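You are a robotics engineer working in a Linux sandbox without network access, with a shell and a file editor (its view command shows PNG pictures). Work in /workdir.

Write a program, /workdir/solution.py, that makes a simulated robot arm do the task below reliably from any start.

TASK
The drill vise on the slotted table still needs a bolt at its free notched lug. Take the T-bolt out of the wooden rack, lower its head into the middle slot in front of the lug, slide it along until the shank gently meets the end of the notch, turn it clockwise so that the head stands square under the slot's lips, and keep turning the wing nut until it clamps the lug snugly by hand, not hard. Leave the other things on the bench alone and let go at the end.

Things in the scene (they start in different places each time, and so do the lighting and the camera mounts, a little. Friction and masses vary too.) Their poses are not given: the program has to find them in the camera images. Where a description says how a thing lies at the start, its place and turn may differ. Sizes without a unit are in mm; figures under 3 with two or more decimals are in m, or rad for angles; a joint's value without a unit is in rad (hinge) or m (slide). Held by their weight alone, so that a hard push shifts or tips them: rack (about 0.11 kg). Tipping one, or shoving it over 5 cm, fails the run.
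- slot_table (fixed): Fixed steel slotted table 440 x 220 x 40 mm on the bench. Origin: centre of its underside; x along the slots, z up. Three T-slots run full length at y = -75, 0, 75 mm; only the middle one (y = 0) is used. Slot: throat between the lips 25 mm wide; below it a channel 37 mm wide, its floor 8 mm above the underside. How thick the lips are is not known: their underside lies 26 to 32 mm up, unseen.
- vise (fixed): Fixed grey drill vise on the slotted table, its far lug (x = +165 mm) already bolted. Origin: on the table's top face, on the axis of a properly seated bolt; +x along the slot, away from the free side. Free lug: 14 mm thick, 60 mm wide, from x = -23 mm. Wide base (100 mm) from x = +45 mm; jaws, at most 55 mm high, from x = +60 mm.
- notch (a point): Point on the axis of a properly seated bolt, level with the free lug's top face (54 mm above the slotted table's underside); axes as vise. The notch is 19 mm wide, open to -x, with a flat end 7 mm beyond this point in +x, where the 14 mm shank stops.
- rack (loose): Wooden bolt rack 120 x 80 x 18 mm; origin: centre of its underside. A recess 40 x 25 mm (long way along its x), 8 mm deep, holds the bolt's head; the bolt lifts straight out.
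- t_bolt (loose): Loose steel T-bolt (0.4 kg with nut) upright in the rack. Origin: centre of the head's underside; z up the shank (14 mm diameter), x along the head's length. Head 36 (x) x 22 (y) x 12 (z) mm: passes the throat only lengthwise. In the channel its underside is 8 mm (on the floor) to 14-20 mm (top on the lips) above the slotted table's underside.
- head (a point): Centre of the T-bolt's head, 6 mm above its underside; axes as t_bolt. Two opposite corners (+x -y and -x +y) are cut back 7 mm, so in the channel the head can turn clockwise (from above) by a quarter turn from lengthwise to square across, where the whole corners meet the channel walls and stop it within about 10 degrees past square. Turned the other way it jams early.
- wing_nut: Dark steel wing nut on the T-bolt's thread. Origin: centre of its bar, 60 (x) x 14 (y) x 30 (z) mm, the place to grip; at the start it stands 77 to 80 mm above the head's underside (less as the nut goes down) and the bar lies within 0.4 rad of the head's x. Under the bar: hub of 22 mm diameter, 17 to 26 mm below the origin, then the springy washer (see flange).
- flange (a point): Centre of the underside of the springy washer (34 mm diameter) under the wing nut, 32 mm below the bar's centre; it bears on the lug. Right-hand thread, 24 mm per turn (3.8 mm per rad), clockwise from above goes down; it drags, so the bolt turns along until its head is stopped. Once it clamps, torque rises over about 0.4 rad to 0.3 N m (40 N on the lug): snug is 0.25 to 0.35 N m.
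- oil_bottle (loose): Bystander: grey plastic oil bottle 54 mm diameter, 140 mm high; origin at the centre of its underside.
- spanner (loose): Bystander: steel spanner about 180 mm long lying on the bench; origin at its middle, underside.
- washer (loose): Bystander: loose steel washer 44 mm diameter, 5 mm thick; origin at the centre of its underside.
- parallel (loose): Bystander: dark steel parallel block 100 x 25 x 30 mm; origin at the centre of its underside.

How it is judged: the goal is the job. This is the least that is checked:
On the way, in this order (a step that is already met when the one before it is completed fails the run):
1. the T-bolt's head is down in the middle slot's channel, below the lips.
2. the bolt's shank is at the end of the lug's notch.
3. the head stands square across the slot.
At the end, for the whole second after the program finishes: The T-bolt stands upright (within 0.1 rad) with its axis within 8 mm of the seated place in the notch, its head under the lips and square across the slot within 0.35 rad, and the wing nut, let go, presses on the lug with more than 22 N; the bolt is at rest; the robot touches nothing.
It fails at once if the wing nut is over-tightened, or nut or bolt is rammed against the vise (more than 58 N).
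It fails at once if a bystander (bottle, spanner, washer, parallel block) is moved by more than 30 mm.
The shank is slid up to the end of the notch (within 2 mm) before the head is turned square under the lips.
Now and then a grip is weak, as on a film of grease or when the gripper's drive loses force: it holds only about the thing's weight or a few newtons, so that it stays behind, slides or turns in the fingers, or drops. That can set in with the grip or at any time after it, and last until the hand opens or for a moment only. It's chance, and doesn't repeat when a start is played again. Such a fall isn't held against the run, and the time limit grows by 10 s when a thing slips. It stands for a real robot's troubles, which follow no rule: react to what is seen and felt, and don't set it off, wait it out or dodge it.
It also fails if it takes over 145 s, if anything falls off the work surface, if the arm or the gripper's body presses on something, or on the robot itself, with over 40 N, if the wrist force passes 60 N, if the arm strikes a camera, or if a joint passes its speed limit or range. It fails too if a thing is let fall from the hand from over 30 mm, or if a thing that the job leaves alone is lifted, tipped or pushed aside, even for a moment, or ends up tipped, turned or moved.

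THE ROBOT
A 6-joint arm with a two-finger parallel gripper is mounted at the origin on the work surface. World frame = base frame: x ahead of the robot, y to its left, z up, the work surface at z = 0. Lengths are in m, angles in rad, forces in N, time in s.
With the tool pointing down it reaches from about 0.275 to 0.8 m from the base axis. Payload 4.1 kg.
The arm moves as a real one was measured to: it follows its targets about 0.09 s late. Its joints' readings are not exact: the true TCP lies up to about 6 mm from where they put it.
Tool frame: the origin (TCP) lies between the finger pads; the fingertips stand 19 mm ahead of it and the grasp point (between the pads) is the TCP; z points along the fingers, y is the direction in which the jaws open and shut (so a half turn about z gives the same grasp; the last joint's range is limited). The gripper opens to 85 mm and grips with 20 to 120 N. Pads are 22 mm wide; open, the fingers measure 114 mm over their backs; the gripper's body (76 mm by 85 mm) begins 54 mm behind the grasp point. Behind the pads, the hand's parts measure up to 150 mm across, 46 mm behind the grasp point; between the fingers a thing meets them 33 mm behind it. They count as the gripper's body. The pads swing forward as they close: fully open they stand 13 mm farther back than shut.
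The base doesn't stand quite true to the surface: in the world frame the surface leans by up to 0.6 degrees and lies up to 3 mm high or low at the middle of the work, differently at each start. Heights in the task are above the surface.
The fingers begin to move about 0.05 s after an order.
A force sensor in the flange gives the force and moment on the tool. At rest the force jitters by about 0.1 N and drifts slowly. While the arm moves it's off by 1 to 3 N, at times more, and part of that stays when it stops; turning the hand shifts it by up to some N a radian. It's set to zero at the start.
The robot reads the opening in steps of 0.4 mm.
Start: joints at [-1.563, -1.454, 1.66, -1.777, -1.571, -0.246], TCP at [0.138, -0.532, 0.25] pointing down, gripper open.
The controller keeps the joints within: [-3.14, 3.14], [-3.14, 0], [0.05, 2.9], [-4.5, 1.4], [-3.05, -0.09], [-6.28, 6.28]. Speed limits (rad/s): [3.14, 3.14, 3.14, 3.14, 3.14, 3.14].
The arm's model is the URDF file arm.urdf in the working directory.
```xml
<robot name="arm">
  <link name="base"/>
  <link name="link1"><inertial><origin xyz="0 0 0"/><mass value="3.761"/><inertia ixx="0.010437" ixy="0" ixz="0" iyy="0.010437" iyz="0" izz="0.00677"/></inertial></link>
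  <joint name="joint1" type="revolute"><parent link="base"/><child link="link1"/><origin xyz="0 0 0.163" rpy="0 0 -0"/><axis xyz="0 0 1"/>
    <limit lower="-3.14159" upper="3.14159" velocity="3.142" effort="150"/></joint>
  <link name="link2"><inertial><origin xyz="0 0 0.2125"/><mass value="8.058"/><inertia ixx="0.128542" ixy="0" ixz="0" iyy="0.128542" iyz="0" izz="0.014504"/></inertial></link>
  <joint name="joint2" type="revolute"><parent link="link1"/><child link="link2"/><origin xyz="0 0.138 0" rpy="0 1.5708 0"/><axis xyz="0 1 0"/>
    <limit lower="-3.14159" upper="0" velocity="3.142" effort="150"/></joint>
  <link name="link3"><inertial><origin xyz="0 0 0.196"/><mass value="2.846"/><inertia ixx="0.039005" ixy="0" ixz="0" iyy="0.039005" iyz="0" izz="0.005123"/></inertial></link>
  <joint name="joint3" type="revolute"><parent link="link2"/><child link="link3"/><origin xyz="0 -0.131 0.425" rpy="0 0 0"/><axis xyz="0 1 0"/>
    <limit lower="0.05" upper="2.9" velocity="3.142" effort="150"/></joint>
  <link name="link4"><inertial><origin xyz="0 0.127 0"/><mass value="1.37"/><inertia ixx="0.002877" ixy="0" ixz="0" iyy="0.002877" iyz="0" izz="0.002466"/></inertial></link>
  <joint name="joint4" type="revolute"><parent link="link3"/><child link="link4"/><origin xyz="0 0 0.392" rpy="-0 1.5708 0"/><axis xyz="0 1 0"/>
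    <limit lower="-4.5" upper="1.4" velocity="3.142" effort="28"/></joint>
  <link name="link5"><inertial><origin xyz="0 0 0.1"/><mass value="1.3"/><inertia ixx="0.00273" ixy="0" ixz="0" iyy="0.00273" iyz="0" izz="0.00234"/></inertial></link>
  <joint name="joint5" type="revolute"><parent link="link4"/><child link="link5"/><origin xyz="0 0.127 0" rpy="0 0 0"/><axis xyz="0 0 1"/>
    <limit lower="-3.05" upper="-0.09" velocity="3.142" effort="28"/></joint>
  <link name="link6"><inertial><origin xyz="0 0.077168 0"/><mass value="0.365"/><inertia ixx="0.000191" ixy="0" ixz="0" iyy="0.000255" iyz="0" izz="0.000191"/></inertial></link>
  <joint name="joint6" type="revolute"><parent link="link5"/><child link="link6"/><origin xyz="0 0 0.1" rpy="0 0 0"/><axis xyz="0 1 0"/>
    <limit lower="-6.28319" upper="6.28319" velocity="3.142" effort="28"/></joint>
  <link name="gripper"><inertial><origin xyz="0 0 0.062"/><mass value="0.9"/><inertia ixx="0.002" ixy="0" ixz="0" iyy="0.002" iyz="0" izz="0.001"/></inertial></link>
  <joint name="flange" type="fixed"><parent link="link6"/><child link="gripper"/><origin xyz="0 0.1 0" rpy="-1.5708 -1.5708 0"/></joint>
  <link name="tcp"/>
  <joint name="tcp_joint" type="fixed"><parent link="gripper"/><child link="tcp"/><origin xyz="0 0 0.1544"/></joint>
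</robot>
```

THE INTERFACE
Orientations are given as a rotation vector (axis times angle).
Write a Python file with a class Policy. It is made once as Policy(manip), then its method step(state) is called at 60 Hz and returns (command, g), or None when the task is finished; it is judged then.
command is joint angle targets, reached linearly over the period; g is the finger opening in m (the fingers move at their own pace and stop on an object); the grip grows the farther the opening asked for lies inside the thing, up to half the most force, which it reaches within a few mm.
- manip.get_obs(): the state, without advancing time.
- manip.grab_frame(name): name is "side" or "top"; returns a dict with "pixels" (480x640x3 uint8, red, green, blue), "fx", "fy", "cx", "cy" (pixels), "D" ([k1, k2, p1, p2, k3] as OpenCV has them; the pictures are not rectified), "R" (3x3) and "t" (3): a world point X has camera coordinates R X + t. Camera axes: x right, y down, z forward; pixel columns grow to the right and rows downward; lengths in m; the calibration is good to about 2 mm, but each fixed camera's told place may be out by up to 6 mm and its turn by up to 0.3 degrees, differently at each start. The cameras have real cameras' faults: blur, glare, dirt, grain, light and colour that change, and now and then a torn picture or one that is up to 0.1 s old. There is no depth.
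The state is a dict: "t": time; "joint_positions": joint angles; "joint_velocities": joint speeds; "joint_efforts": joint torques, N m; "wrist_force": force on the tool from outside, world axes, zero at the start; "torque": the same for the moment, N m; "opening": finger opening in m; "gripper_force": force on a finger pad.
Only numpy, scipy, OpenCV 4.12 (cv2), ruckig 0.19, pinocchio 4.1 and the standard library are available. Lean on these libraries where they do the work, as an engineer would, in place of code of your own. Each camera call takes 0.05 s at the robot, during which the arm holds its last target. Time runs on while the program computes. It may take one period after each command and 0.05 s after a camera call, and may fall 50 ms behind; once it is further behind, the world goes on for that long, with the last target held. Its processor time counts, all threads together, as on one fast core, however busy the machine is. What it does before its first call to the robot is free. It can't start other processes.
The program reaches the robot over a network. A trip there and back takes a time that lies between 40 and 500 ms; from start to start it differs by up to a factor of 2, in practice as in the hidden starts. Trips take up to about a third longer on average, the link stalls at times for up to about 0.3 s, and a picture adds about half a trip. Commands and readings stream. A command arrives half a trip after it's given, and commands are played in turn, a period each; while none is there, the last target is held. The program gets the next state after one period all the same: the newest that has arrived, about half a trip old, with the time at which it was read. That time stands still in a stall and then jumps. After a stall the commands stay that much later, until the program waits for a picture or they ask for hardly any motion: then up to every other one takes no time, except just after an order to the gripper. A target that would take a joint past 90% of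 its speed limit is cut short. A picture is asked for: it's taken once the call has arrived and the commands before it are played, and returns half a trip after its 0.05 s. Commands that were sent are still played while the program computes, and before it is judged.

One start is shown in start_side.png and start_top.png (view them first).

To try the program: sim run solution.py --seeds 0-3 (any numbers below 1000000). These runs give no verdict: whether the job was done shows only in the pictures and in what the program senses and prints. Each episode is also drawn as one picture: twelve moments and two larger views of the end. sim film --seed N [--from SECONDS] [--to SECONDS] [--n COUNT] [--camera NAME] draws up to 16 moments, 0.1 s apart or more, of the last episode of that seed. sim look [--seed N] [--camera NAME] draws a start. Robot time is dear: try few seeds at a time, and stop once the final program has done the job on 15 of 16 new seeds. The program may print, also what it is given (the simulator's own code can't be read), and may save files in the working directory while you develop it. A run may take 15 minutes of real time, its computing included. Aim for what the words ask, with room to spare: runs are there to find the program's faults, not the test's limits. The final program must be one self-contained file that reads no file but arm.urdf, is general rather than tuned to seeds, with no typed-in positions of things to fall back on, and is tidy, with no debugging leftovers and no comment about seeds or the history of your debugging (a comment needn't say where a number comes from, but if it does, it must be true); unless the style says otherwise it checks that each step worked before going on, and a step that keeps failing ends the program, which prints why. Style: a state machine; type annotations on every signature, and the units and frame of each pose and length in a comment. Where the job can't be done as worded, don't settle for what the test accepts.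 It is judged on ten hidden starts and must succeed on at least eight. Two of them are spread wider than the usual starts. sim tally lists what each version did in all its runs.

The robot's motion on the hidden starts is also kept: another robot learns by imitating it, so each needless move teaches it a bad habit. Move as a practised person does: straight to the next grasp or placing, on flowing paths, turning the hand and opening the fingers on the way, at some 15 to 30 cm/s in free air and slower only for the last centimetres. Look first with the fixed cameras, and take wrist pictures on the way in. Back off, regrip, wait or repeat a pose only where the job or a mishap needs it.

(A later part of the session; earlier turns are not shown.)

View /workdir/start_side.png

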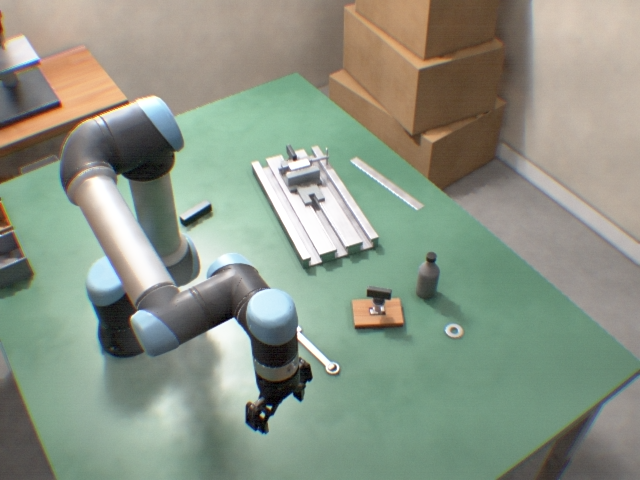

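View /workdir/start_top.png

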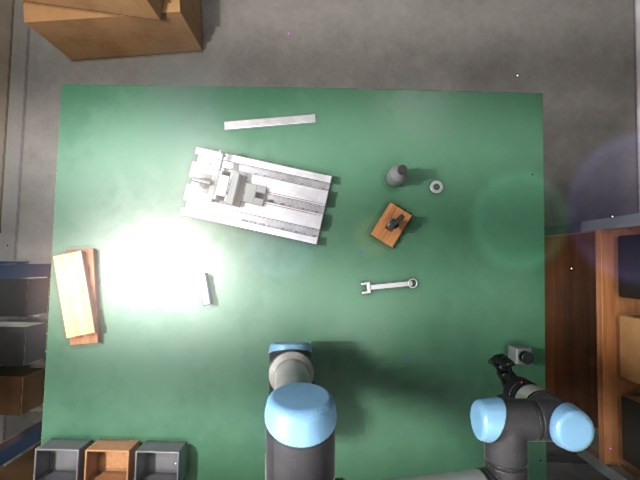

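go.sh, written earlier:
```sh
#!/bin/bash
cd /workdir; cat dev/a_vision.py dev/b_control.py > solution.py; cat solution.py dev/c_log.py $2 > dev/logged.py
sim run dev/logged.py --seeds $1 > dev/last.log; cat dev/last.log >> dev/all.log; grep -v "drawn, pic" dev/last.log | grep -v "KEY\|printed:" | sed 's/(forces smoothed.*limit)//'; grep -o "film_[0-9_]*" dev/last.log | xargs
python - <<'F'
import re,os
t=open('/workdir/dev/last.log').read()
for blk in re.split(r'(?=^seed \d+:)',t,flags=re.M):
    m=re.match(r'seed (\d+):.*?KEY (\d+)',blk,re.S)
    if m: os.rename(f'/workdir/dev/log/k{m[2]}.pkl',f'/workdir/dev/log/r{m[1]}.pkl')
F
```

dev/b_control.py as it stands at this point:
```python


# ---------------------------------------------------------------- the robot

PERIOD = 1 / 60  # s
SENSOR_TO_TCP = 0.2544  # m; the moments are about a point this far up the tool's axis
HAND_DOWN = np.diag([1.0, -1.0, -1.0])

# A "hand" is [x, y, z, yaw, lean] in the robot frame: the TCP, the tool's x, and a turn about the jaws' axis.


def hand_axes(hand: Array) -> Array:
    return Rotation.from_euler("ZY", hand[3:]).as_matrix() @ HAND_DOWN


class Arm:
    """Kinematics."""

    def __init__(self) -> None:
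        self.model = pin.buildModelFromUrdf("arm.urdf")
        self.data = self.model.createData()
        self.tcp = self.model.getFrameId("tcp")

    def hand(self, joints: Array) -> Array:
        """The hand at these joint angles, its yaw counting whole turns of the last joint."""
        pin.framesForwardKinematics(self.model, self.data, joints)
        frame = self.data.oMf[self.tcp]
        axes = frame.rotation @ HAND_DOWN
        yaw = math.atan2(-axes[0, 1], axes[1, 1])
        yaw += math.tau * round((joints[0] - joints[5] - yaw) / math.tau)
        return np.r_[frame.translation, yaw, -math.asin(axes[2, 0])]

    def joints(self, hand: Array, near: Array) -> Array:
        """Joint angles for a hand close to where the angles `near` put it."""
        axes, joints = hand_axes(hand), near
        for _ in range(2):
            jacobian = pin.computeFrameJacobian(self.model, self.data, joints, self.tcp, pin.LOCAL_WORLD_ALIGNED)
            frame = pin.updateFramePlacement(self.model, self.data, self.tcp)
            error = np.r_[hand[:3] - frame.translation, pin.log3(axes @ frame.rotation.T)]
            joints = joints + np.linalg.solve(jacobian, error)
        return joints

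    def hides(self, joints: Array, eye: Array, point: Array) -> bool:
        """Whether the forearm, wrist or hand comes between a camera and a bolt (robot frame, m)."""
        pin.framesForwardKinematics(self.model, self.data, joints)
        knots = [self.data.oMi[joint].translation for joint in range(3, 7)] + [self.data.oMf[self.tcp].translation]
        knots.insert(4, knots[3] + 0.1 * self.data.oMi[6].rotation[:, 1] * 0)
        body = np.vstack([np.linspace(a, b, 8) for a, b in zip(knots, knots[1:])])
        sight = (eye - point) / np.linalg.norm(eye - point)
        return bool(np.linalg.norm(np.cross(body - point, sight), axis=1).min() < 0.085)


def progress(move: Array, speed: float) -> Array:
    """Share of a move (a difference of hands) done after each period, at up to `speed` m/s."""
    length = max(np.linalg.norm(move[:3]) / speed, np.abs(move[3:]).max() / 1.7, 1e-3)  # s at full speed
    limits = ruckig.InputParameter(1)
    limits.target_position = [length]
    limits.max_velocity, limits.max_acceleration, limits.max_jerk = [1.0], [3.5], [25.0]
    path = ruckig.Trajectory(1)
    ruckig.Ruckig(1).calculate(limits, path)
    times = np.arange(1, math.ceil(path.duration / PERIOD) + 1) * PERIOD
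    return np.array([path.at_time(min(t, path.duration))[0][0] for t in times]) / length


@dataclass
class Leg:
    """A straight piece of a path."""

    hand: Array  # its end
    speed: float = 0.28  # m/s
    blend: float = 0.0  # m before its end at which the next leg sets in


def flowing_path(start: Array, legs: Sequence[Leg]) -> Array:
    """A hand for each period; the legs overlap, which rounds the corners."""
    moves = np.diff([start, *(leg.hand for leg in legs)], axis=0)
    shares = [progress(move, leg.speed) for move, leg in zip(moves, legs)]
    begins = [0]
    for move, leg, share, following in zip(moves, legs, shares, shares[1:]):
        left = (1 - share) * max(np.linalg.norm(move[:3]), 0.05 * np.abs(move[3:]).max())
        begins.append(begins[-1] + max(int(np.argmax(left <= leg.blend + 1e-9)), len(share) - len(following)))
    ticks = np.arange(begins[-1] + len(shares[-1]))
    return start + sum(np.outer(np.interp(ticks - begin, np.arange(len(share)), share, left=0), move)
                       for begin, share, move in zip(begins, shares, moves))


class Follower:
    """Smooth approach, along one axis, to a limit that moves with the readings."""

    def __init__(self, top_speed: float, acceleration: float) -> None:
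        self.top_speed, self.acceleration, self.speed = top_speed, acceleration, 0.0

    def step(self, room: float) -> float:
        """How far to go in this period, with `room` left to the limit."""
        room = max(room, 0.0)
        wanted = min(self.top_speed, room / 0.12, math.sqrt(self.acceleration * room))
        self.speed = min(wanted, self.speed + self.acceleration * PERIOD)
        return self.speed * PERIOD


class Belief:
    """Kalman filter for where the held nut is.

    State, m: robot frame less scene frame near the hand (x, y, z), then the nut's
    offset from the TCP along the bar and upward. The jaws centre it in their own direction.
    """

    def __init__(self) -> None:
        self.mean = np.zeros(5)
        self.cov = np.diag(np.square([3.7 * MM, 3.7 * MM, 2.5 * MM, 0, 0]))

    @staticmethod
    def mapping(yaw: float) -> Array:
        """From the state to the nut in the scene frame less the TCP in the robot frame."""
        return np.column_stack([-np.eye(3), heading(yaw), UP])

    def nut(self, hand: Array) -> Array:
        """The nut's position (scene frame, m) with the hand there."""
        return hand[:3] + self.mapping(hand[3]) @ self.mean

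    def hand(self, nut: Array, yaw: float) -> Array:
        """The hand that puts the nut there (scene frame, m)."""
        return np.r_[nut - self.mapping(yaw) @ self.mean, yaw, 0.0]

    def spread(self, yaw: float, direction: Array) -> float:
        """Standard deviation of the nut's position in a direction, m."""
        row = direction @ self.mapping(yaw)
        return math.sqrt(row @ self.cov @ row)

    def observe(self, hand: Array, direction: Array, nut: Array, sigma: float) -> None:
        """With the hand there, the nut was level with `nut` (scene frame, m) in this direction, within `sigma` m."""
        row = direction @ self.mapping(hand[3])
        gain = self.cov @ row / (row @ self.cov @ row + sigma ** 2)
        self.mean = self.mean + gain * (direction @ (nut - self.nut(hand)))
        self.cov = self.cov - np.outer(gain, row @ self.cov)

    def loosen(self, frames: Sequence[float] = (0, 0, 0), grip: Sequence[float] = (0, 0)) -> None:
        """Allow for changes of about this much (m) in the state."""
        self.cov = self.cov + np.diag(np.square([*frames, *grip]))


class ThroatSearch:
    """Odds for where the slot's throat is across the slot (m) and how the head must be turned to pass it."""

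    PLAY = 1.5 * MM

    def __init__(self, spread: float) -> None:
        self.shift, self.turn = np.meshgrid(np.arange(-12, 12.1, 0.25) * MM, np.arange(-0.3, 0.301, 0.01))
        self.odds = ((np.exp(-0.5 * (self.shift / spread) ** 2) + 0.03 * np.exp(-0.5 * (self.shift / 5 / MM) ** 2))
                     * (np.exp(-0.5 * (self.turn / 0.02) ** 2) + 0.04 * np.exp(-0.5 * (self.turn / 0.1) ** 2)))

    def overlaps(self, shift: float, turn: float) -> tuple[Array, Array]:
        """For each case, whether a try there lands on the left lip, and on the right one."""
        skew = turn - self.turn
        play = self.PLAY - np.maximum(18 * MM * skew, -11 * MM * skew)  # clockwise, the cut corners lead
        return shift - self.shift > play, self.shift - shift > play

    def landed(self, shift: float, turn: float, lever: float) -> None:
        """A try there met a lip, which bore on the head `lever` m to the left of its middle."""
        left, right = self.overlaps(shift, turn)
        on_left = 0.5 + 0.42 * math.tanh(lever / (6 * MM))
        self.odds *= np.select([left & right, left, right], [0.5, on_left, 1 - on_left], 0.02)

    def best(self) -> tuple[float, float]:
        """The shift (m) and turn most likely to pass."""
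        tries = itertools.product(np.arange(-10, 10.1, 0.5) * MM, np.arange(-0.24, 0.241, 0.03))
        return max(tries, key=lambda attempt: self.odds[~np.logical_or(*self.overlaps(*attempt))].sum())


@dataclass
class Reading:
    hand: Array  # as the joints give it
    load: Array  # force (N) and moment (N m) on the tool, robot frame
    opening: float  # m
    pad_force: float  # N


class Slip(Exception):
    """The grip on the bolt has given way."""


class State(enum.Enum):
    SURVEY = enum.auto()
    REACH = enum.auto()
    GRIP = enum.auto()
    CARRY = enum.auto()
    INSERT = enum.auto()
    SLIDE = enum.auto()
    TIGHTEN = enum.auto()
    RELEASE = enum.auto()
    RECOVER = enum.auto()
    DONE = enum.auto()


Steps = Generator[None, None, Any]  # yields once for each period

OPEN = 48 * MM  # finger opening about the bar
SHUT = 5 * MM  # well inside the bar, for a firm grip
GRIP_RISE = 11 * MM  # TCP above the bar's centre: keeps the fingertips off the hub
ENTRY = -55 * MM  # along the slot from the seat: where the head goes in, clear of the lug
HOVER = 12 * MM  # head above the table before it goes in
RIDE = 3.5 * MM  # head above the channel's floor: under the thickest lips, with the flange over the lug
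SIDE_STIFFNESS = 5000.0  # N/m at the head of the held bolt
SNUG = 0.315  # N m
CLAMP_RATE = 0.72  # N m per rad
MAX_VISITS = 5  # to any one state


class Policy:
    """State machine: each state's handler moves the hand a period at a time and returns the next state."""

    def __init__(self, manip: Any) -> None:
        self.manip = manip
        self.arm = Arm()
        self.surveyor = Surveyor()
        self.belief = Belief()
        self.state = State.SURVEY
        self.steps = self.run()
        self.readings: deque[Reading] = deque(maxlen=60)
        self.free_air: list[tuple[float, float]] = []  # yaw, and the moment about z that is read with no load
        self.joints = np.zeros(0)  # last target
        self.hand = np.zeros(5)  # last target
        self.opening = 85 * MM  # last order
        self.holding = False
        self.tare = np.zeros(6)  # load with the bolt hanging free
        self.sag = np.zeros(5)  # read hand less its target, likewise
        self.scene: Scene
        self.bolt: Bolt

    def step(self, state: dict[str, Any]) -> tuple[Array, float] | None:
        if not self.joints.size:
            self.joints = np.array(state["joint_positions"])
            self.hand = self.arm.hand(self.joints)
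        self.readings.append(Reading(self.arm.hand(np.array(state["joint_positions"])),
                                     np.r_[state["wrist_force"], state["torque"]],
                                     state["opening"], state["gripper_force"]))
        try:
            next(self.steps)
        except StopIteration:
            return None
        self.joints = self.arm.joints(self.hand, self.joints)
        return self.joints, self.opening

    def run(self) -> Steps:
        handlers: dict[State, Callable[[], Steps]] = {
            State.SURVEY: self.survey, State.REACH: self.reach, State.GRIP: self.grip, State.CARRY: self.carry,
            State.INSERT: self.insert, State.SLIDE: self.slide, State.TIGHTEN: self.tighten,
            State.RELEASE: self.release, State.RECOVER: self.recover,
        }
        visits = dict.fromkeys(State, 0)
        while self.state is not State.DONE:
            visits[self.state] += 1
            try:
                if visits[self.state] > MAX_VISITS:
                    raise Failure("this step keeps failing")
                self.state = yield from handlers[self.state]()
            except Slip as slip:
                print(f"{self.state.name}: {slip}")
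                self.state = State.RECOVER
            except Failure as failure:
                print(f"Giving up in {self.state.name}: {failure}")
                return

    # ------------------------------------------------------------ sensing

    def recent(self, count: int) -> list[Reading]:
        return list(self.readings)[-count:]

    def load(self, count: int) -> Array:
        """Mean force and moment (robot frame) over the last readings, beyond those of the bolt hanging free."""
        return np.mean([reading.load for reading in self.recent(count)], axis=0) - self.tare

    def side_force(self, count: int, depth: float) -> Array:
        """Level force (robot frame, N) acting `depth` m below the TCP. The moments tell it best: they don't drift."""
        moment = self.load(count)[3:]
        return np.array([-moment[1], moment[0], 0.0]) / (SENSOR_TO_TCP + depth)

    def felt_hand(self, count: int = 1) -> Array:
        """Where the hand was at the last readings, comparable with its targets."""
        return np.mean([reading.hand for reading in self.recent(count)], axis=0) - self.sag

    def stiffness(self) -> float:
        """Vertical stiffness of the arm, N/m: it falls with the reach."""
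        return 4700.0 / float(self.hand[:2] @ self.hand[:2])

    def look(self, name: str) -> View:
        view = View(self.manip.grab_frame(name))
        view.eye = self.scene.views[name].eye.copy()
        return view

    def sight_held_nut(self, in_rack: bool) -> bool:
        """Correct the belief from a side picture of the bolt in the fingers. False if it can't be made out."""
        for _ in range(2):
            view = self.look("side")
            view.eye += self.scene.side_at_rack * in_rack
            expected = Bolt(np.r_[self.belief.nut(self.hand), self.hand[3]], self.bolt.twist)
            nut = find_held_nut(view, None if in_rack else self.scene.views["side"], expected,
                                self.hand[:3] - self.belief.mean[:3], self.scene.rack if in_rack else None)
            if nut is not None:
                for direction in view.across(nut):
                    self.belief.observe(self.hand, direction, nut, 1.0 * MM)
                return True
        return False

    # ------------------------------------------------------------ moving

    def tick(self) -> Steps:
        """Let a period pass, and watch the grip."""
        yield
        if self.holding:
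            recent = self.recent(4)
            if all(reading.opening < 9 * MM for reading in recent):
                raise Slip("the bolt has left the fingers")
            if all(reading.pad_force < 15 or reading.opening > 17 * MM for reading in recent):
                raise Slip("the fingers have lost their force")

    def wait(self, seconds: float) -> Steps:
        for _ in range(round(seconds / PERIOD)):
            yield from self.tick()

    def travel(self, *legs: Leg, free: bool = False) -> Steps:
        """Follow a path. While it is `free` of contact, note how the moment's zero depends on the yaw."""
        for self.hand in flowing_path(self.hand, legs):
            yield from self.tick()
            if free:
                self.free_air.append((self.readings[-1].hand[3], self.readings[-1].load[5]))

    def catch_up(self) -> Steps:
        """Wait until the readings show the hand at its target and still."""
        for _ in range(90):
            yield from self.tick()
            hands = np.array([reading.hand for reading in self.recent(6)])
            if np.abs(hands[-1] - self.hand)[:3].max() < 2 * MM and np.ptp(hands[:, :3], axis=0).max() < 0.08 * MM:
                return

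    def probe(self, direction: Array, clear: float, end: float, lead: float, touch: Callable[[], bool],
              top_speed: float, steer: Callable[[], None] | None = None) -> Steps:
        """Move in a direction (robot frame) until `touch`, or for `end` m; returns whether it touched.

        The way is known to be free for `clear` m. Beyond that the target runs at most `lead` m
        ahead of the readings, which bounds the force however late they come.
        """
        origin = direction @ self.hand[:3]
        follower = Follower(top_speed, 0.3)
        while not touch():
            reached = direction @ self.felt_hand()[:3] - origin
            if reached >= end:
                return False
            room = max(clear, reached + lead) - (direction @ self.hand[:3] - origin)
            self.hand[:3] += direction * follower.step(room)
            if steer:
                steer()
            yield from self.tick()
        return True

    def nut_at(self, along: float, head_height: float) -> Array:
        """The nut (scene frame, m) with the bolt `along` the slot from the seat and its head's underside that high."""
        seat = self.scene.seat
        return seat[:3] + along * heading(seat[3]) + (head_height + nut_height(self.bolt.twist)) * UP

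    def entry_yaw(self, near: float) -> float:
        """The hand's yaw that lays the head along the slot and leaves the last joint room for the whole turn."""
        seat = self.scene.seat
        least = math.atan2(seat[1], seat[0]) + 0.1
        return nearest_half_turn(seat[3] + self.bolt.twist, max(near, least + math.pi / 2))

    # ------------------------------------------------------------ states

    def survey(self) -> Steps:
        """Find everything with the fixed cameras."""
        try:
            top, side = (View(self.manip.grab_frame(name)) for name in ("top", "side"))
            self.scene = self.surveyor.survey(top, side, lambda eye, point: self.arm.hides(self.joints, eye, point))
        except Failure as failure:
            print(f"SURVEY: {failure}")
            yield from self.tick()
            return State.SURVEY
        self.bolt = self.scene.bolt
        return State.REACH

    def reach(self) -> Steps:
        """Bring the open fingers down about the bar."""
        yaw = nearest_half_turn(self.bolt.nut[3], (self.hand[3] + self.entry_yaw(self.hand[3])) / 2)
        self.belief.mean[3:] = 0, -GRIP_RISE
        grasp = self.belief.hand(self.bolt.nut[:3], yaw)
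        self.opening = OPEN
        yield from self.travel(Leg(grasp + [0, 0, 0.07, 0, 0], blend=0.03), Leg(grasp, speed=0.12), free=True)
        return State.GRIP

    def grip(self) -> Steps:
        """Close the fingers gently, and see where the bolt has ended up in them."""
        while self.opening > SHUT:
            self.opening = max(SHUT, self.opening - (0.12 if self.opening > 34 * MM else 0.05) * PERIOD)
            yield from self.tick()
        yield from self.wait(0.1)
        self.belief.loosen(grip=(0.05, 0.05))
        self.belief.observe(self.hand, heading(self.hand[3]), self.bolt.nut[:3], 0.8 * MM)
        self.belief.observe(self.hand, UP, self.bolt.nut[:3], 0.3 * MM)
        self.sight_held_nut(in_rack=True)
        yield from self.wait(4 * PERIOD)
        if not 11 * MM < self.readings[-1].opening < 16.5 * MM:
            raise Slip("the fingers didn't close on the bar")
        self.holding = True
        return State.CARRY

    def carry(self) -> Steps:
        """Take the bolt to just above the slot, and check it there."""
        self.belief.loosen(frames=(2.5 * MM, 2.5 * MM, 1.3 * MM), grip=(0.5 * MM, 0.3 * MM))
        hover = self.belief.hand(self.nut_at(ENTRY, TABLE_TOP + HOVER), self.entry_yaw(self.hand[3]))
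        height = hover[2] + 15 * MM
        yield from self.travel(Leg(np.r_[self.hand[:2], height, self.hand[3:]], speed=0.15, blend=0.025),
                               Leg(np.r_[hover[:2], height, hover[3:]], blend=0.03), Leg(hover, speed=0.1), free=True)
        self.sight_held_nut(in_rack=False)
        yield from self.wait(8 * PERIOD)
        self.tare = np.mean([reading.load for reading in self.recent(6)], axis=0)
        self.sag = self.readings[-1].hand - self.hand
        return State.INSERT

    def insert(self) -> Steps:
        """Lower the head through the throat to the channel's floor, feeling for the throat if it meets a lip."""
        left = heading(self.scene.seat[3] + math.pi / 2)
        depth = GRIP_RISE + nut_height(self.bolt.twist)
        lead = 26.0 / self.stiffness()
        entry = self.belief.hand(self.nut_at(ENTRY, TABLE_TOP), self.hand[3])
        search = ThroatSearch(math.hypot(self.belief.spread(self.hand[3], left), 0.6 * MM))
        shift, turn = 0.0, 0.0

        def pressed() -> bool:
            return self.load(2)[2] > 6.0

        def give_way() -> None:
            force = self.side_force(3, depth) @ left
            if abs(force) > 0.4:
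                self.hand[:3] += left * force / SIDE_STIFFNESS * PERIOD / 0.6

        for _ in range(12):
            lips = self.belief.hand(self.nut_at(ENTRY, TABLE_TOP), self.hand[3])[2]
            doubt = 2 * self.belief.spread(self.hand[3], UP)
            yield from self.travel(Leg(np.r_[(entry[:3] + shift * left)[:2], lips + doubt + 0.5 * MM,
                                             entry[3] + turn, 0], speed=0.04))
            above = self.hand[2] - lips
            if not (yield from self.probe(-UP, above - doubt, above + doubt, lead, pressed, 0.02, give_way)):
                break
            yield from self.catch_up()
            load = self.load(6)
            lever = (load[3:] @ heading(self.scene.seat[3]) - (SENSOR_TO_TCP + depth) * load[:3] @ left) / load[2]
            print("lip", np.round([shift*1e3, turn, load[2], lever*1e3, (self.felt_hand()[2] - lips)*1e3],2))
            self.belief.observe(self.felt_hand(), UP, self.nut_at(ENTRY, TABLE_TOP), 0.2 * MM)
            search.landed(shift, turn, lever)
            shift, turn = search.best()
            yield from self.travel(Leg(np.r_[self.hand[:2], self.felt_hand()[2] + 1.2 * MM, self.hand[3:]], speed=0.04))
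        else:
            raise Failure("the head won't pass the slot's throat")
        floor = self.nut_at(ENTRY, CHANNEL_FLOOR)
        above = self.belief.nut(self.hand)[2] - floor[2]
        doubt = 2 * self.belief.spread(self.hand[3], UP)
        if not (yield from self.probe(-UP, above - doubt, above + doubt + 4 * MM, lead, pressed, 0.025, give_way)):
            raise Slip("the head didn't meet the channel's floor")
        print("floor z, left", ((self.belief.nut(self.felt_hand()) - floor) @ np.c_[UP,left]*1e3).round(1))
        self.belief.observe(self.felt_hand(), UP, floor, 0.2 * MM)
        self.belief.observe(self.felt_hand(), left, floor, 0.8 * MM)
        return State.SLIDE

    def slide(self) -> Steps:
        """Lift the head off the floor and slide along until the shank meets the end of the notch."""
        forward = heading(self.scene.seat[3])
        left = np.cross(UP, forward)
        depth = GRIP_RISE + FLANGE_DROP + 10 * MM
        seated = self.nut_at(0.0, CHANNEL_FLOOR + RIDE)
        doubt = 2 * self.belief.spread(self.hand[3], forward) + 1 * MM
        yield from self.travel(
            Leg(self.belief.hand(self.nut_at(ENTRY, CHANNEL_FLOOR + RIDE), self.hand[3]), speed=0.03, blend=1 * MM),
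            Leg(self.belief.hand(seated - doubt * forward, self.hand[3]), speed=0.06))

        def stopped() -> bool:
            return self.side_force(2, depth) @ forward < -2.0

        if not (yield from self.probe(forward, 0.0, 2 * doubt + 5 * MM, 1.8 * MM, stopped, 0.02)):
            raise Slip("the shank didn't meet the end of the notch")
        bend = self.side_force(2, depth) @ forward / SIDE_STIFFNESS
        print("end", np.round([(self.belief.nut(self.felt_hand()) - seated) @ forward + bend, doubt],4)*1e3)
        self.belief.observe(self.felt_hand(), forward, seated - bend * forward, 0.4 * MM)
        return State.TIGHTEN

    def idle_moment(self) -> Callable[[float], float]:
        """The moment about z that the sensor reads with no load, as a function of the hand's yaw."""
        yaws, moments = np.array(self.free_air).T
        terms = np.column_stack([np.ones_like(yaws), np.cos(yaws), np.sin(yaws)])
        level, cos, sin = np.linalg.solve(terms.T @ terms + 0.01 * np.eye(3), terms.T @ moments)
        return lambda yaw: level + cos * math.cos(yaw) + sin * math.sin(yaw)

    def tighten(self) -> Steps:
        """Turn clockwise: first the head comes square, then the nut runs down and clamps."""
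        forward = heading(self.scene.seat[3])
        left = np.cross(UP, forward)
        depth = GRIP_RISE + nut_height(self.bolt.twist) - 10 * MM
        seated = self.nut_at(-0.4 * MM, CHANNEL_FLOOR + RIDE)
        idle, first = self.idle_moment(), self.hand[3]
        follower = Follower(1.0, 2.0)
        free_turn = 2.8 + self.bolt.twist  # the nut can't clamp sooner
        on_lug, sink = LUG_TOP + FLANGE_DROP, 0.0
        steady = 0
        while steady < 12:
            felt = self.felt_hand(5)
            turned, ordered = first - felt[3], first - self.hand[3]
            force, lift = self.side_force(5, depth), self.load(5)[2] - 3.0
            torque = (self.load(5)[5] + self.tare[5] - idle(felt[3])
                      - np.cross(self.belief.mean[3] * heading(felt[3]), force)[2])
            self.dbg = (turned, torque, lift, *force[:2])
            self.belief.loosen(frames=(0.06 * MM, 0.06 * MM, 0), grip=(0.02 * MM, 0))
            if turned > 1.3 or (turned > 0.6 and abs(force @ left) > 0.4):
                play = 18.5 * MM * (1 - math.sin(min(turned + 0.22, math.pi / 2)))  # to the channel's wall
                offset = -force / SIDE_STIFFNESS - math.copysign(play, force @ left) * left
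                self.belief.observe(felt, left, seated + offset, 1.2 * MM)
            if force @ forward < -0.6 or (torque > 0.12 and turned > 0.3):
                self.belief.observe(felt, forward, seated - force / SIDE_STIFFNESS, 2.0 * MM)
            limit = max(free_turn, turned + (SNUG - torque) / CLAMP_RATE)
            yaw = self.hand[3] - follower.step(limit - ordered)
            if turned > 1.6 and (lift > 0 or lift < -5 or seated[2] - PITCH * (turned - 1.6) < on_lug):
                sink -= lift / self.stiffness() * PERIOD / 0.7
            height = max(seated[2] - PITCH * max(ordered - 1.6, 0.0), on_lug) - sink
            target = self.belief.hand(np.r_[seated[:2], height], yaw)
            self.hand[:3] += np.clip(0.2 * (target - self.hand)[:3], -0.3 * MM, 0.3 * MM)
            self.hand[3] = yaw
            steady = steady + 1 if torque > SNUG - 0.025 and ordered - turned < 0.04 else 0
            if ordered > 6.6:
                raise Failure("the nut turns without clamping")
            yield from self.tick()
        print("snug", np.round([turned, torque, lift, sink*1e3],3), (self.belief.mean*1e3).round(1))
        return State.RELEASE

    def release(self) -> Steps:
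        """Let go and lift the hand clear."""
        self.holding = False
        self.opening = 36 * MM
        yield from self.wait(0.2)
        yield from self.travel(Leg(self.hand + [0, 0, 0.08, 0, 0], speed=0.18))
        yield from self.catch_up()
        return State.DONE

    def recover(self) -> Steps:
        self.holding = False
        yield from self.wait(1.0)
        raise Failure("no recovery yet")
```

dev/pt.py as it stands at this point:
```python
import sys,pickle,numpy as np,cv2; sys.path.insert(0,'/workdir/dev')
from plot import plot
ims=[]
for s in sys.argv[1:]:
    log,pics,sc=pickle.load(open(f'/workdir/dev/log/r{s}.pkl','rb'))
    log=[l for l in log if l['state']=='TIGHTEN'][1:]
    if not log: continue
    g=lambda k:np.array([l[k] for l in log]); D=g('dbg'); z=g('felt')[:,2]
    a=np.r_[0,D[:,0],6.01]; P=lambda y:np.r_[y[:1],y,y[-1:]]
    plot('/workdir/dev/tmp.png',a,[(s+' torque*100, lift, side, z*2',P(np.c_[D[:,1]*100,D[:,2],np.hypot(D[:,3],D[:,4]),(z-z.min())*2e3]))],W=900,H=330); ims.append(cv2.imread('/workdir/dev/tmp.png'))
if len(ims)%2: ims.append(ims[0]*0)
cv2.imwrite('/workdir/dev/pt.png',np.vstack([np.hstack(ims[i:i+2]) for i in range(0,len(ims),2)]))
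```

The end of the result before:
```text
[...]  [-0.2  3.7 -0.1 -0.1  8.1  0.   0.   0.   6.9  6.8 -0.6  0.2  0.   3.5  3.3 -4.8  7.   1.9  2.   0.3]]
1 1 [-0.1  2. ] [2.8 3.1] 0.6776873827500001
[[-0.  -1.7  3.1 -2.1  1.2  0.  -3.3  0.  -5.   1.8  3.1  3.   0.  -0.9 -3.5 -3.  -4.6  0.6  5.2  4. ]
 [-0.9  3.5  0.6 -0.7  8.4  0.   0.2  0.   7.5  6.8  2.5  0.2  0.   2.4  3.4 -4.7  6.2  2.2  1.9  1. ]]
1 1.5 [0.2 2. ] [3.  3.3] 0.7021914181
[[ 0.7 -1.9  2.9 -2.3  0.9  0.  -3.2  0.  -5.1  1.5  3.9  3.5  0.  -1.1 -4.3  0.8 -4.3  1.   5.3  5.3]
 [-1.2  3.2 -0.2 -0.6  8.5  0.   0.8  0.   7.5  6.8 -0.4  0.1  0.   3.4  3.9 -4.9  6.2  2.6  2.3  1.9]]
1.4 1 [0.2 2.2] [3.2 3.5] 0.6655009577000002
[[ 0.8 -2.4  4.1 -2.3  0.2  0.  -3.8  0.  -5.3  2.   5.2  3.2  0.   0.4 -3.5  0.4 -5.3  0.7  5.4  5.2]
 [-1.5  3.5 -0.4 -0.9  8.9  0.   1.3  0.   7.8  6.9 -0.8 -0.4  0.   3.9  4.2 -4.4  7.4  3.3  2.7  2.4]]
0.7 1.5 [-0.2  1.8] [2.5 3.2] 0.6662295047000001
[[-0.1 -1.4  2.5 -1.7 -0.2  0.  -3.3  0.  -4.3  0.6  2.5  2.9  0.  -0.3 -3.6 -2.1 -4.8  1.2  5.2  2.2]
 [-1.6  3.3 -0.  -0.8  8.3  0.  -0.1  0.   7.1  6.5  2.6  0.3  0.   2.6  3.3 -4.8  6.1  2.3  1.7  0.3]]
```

```bash
cd /workdir; python - <<'E'
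s=open('dev/b_control.py').read()
a=s.index("    def tighten(self)"); b=s.index("    def release(self)")
s=s[:a]+'''    def turn_about_bolt(self, yaw: float, height: float) -> None:
        """Aim the hand at this yaw with the nut at this height (scene frame, m), giving way to side forces."""
        forward = heading(self.scene.seat[3])
        left = np.cross(UP, forward)
        seated = self.scene.seat[:3] - 0.4 * MM * forward + height * UP
        felt, force = self.felt_hand(3), self.side_force(3, HEAD_DEPTH)
        turned, bend = self.lengthwise - felt[3], force / SIDE_STIFFNESS
        self.belief.loosen(frames=(0.06 * MM, 0.06 * MM, 0), grip=(0.02 * MM, 0))
        if turned > 1.3 or (turned > 0.6 and abs(force @ left) > 0.4):
            play = 18.5 * MM * (1 - math.sin(min(turned + 0.22, math.pi / 2)))  # from the head to the channel's walls
            self.belief.observe(felt, left, seated - bend - math.copysign(play, force @ left) * left, 1.2 * MM)
        if force @ forward < -0.6 or (turned > QUARTER and force @ forward > 1.5):
            self.belief.observe(felt, forward, seated - bend, 2.0 * MM)
        target = self.belief.hand(seated, yaw)
        self.hand[:3] += np.clip(0.3 * (target - self.hand)[:3], -0.3 * MM, 0.3 * MM)
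        self.hand[3] = yaw

    def square(self) -> Steps:
        """Turn the head across the slot, drawing it up on the way until the lips are felt to hold it."""
        turning, rising = Follower(0.9, 2.0), Follower(0.005, 0.1)
        height = start = self.belief.nut(self.hand)[2]
        lowest, highest = (lips - 12 * MM + nut_height(self.bolt.twist) for lips in (26 * MM, 32 * MM))
        while True:
            felt = self.felt_hand(2)
            turned, reached = self.lengthwise - felt[3], self.belief.nut(felt)[2]
            self.dbg = (turned, self.torque(), self.load(5)[2], *self.side_force(5, HEAD_DEPTH)[:2])
            if turned > 0.7 and reached > start + 1 * MM and self.load(3)[2] < -7.0:
                break
            if reached > highest + 3 * MM:
                raise Slip("the lips didn't hold the head down")
            ordered = self.lengthwise - self.hand[3]
            if ordered > 0.6:
                height += rising.step(max(lowest - 0.5 * MM, reached + 22.0 / self.stiffness()) - height)
            self.turn_about_bolt(self.hand[3] - turning.step(1.4 - ordered), height)
            yield from self.tick()
        self.caught = reached
        print("lips", round((reached - lowest) * 1e3 + 26, 1), round(turned, 2))
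        return State.TIGHTEN

    def torque(self) -> float:
        """Torque on the nut, N m, clockwise."""
        yaw = self.felt_hand(5)[3]
        off_axis = np.cross(self.belief.mean[3] * heading(yaw), self.side_force(5, HEAD_DEPTH))[2]
        return self.load(5)[5] + self.tare[5] - self.idle @ [1, math.cos(yaw), math.sin(yaw)] - off_axis

    def tighten(self) -> Steps:
        """Finish the quarter turn, follow the nut down its thread, and stop when it is snug."""
        on_lug, slack = LUG_TOP + FLANGE_DROP, 0.9 * MM  # the head hangs this far under the lips
        lands = QUARTER + (self.caught - slack - on_lug) / PITCH  # turn at which the flange meets the lug
        turning, sink, steady = Follower(1.3, 2.0), 0.0, 0
        while steady < 12:
            turned, ordered = self.lengthwise - self.felt_hand(5)[3], self.lengthwise - self.hand[3]
            torque, press = self.torque(), self.load(5)[2]
            self.dbg = (turned, torque, press, *self.side_force(5, HEAD_DEPTH)[:2])
            if ordered > lands + 1.5:
                raise Failure("the nut turns without clamping")
            # The target leads the readings by no more than the turn that is left, were the clamping to start now.
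            ordered += turning.step(max(lands, turned + (SNUG - torque) / CLAMP_RATE) - ordered)
            sink -= press / self.stiffness() * PERIOD / 0.9
            height = np.interp(ordered, [QUARTER, lands, lands + 0.25, lands + 0.65],
                               [self.caught - slack, on_lug, on_lug - 0.2 * MM, on_lug - 1.0 * MM])
            self.turn_about_bolt(self.lengthwise - ordered, height - sink * (turned > QUARTER))
            sink *= turned > QUARTER
            steady = steady + 1 if torque > SNUG - 0.025 and ordered - turned < 0.04 else 0
            yield from self.tick()
        print("snug", np.round([turned, turned - lands, torque, press, sink*1e3],3), (self.belief.mean*1e3).round(1))
        return State.RELEASE

'''+s[b:]
s=s.replace("    TIGHTEN = enum","    SQUARE = enum.auto()\n    TIGHTEN = enum").replace("State.TIGHTEN: self.tighten,","State.SQUARE: self.square, State.TIGHTEN: self.tighten,")
s=s.replace("""seated - bend * forward, 0.4 * MM)
        return State.TIGHTEN""","""seated - bend * forward, 0.4 * MM)
        self.lengthwise = self.hand[3]
        self.idle = self.idle_moment()
        return State.SQUARE""")
s=s.replace("""        level, cos, sin = np.linalg.solve(terms.T @ terms + 0.01 * np.eye(3), terms.T @ moments)
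        return lambda yaw: level + cos * math.cos(yaw) + sin * math.sin(yaw)""","""        return np.linalg.solve(terms.T @ terms + 0.01 * np.eye(3), terms.T @ moments)""")
s=s.replace("SNUG = 0.315 ","HEAD_DEPTH = 82 * MM  # of the held bolt's head below the TCP\nQUARTER = 1.62  # turn at which the channel's walls stop the head\nSNUG = 0.31 ")
s=s.replace("""            load = self.load(6)
""","""            load = self.load(6)
            if load[2] < 3.0:  # it has slipped off the lip's edge into the throat
                break
""")
open('dev/b_control.py','w').write(s)
E
sed -i "s/l\['state'\]=='TIGHTEN'/l['state'] in('TIGHTEN','SQUARE')/" dev/pt.py
dev/go.sh 4-7; python dev/pt.py 4 5 6 7
```

View /workdir/dev/pt.png

```text
seed 4: ran (37.42 s, 0.71 s of it while the program computed)
  peaks : {'wrist_N': 23.51, 'joint_speed': 0.41}
    lip [ 0.    0.   13.49  5.36 -0.1 ]
    floor z, left [ 0.4 -2.3]
    end [5.5 3.8]
    lips 31.7 1.4
    snug [ 4.608  0.4    0.323  0.043 -0.218] [  7.6  -5.4  -0.7   9.6 -10.9]
    REACH@0.0 GRIP@4.5 CARRY@6.3 INSERT@9.9 SLIDE@16.8 SQUARE@23.2 TIGHTEN@28.1 RELEASE@33.8 DONE@35.6
seed 5: ran (31.42 s, 0.59 s of it while the program computed)
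  peaks : {'wrist_N': 22.36, 'joint_speed': 0.41}
    lip [ 0.    0.   10.63 16.01  3.82]
    floor z, left [ 0.4 -3.6]
    end [1.4 3.5]
    lips 29.5 1.4
    snug [ 4.412  0.333  0.302 -1.045 -0.503] [  4.1  -2.8   3.1   5.  -11.3]
    REACH@0.0 GRIP@4.3 CARRY@5.9 INSERT@9.1 SLIDE@14.2 SQUARE@18.8 TIGHTEN@22.6 RELEASE@27.9 DONE@29.7
seed 6: ran (32.53 s, 0.73 s of it while the program computed)
  peaks : {'wrist_N': 21.74, 'joint_speed': 0.41}
    lip [ 0.    0.   14.38 18.91  0.86]
    floor z, left [ 0.3 -2.9]
    end [2.1 3.5]
    lips 29.1 1.4
    snug [ 4.626  0.367  0.364 -1.687 -0.125] [  4.2   0.    0.6   0.5 -11. ]
    REACH@0.0 GRIP@4.3 CARRY@5.9 INSERT@9.3 SLIDE@15.9 SQUARE@20.5 TIGHTEN@24.3 RELEASE@29.2 DONE@30.8
seed 7: ran (22.9 s, 0.49 s of it while the program computed)
  peaks : {'wrist_N': 28.59, 'joint_speed': 0.25}
    lip [ 0.    0.   31.06  8.35  5.27]
    lip [-2.   -0.03 12.13 11.1   0.65]
    floor z, left [ 1.3 -6.3]
    SLIDE: the shank didn't meet the end of the notch
    Giving up in RECOVER: no recovery yet
    REACH@0.0 GRIP@3.8 CARRY@5.1 INSERT@8.2 SLIDE@14.6 RECOVER@20.3
4 run
film_32_4 film_32_5 film_32_6 film_32_7
```

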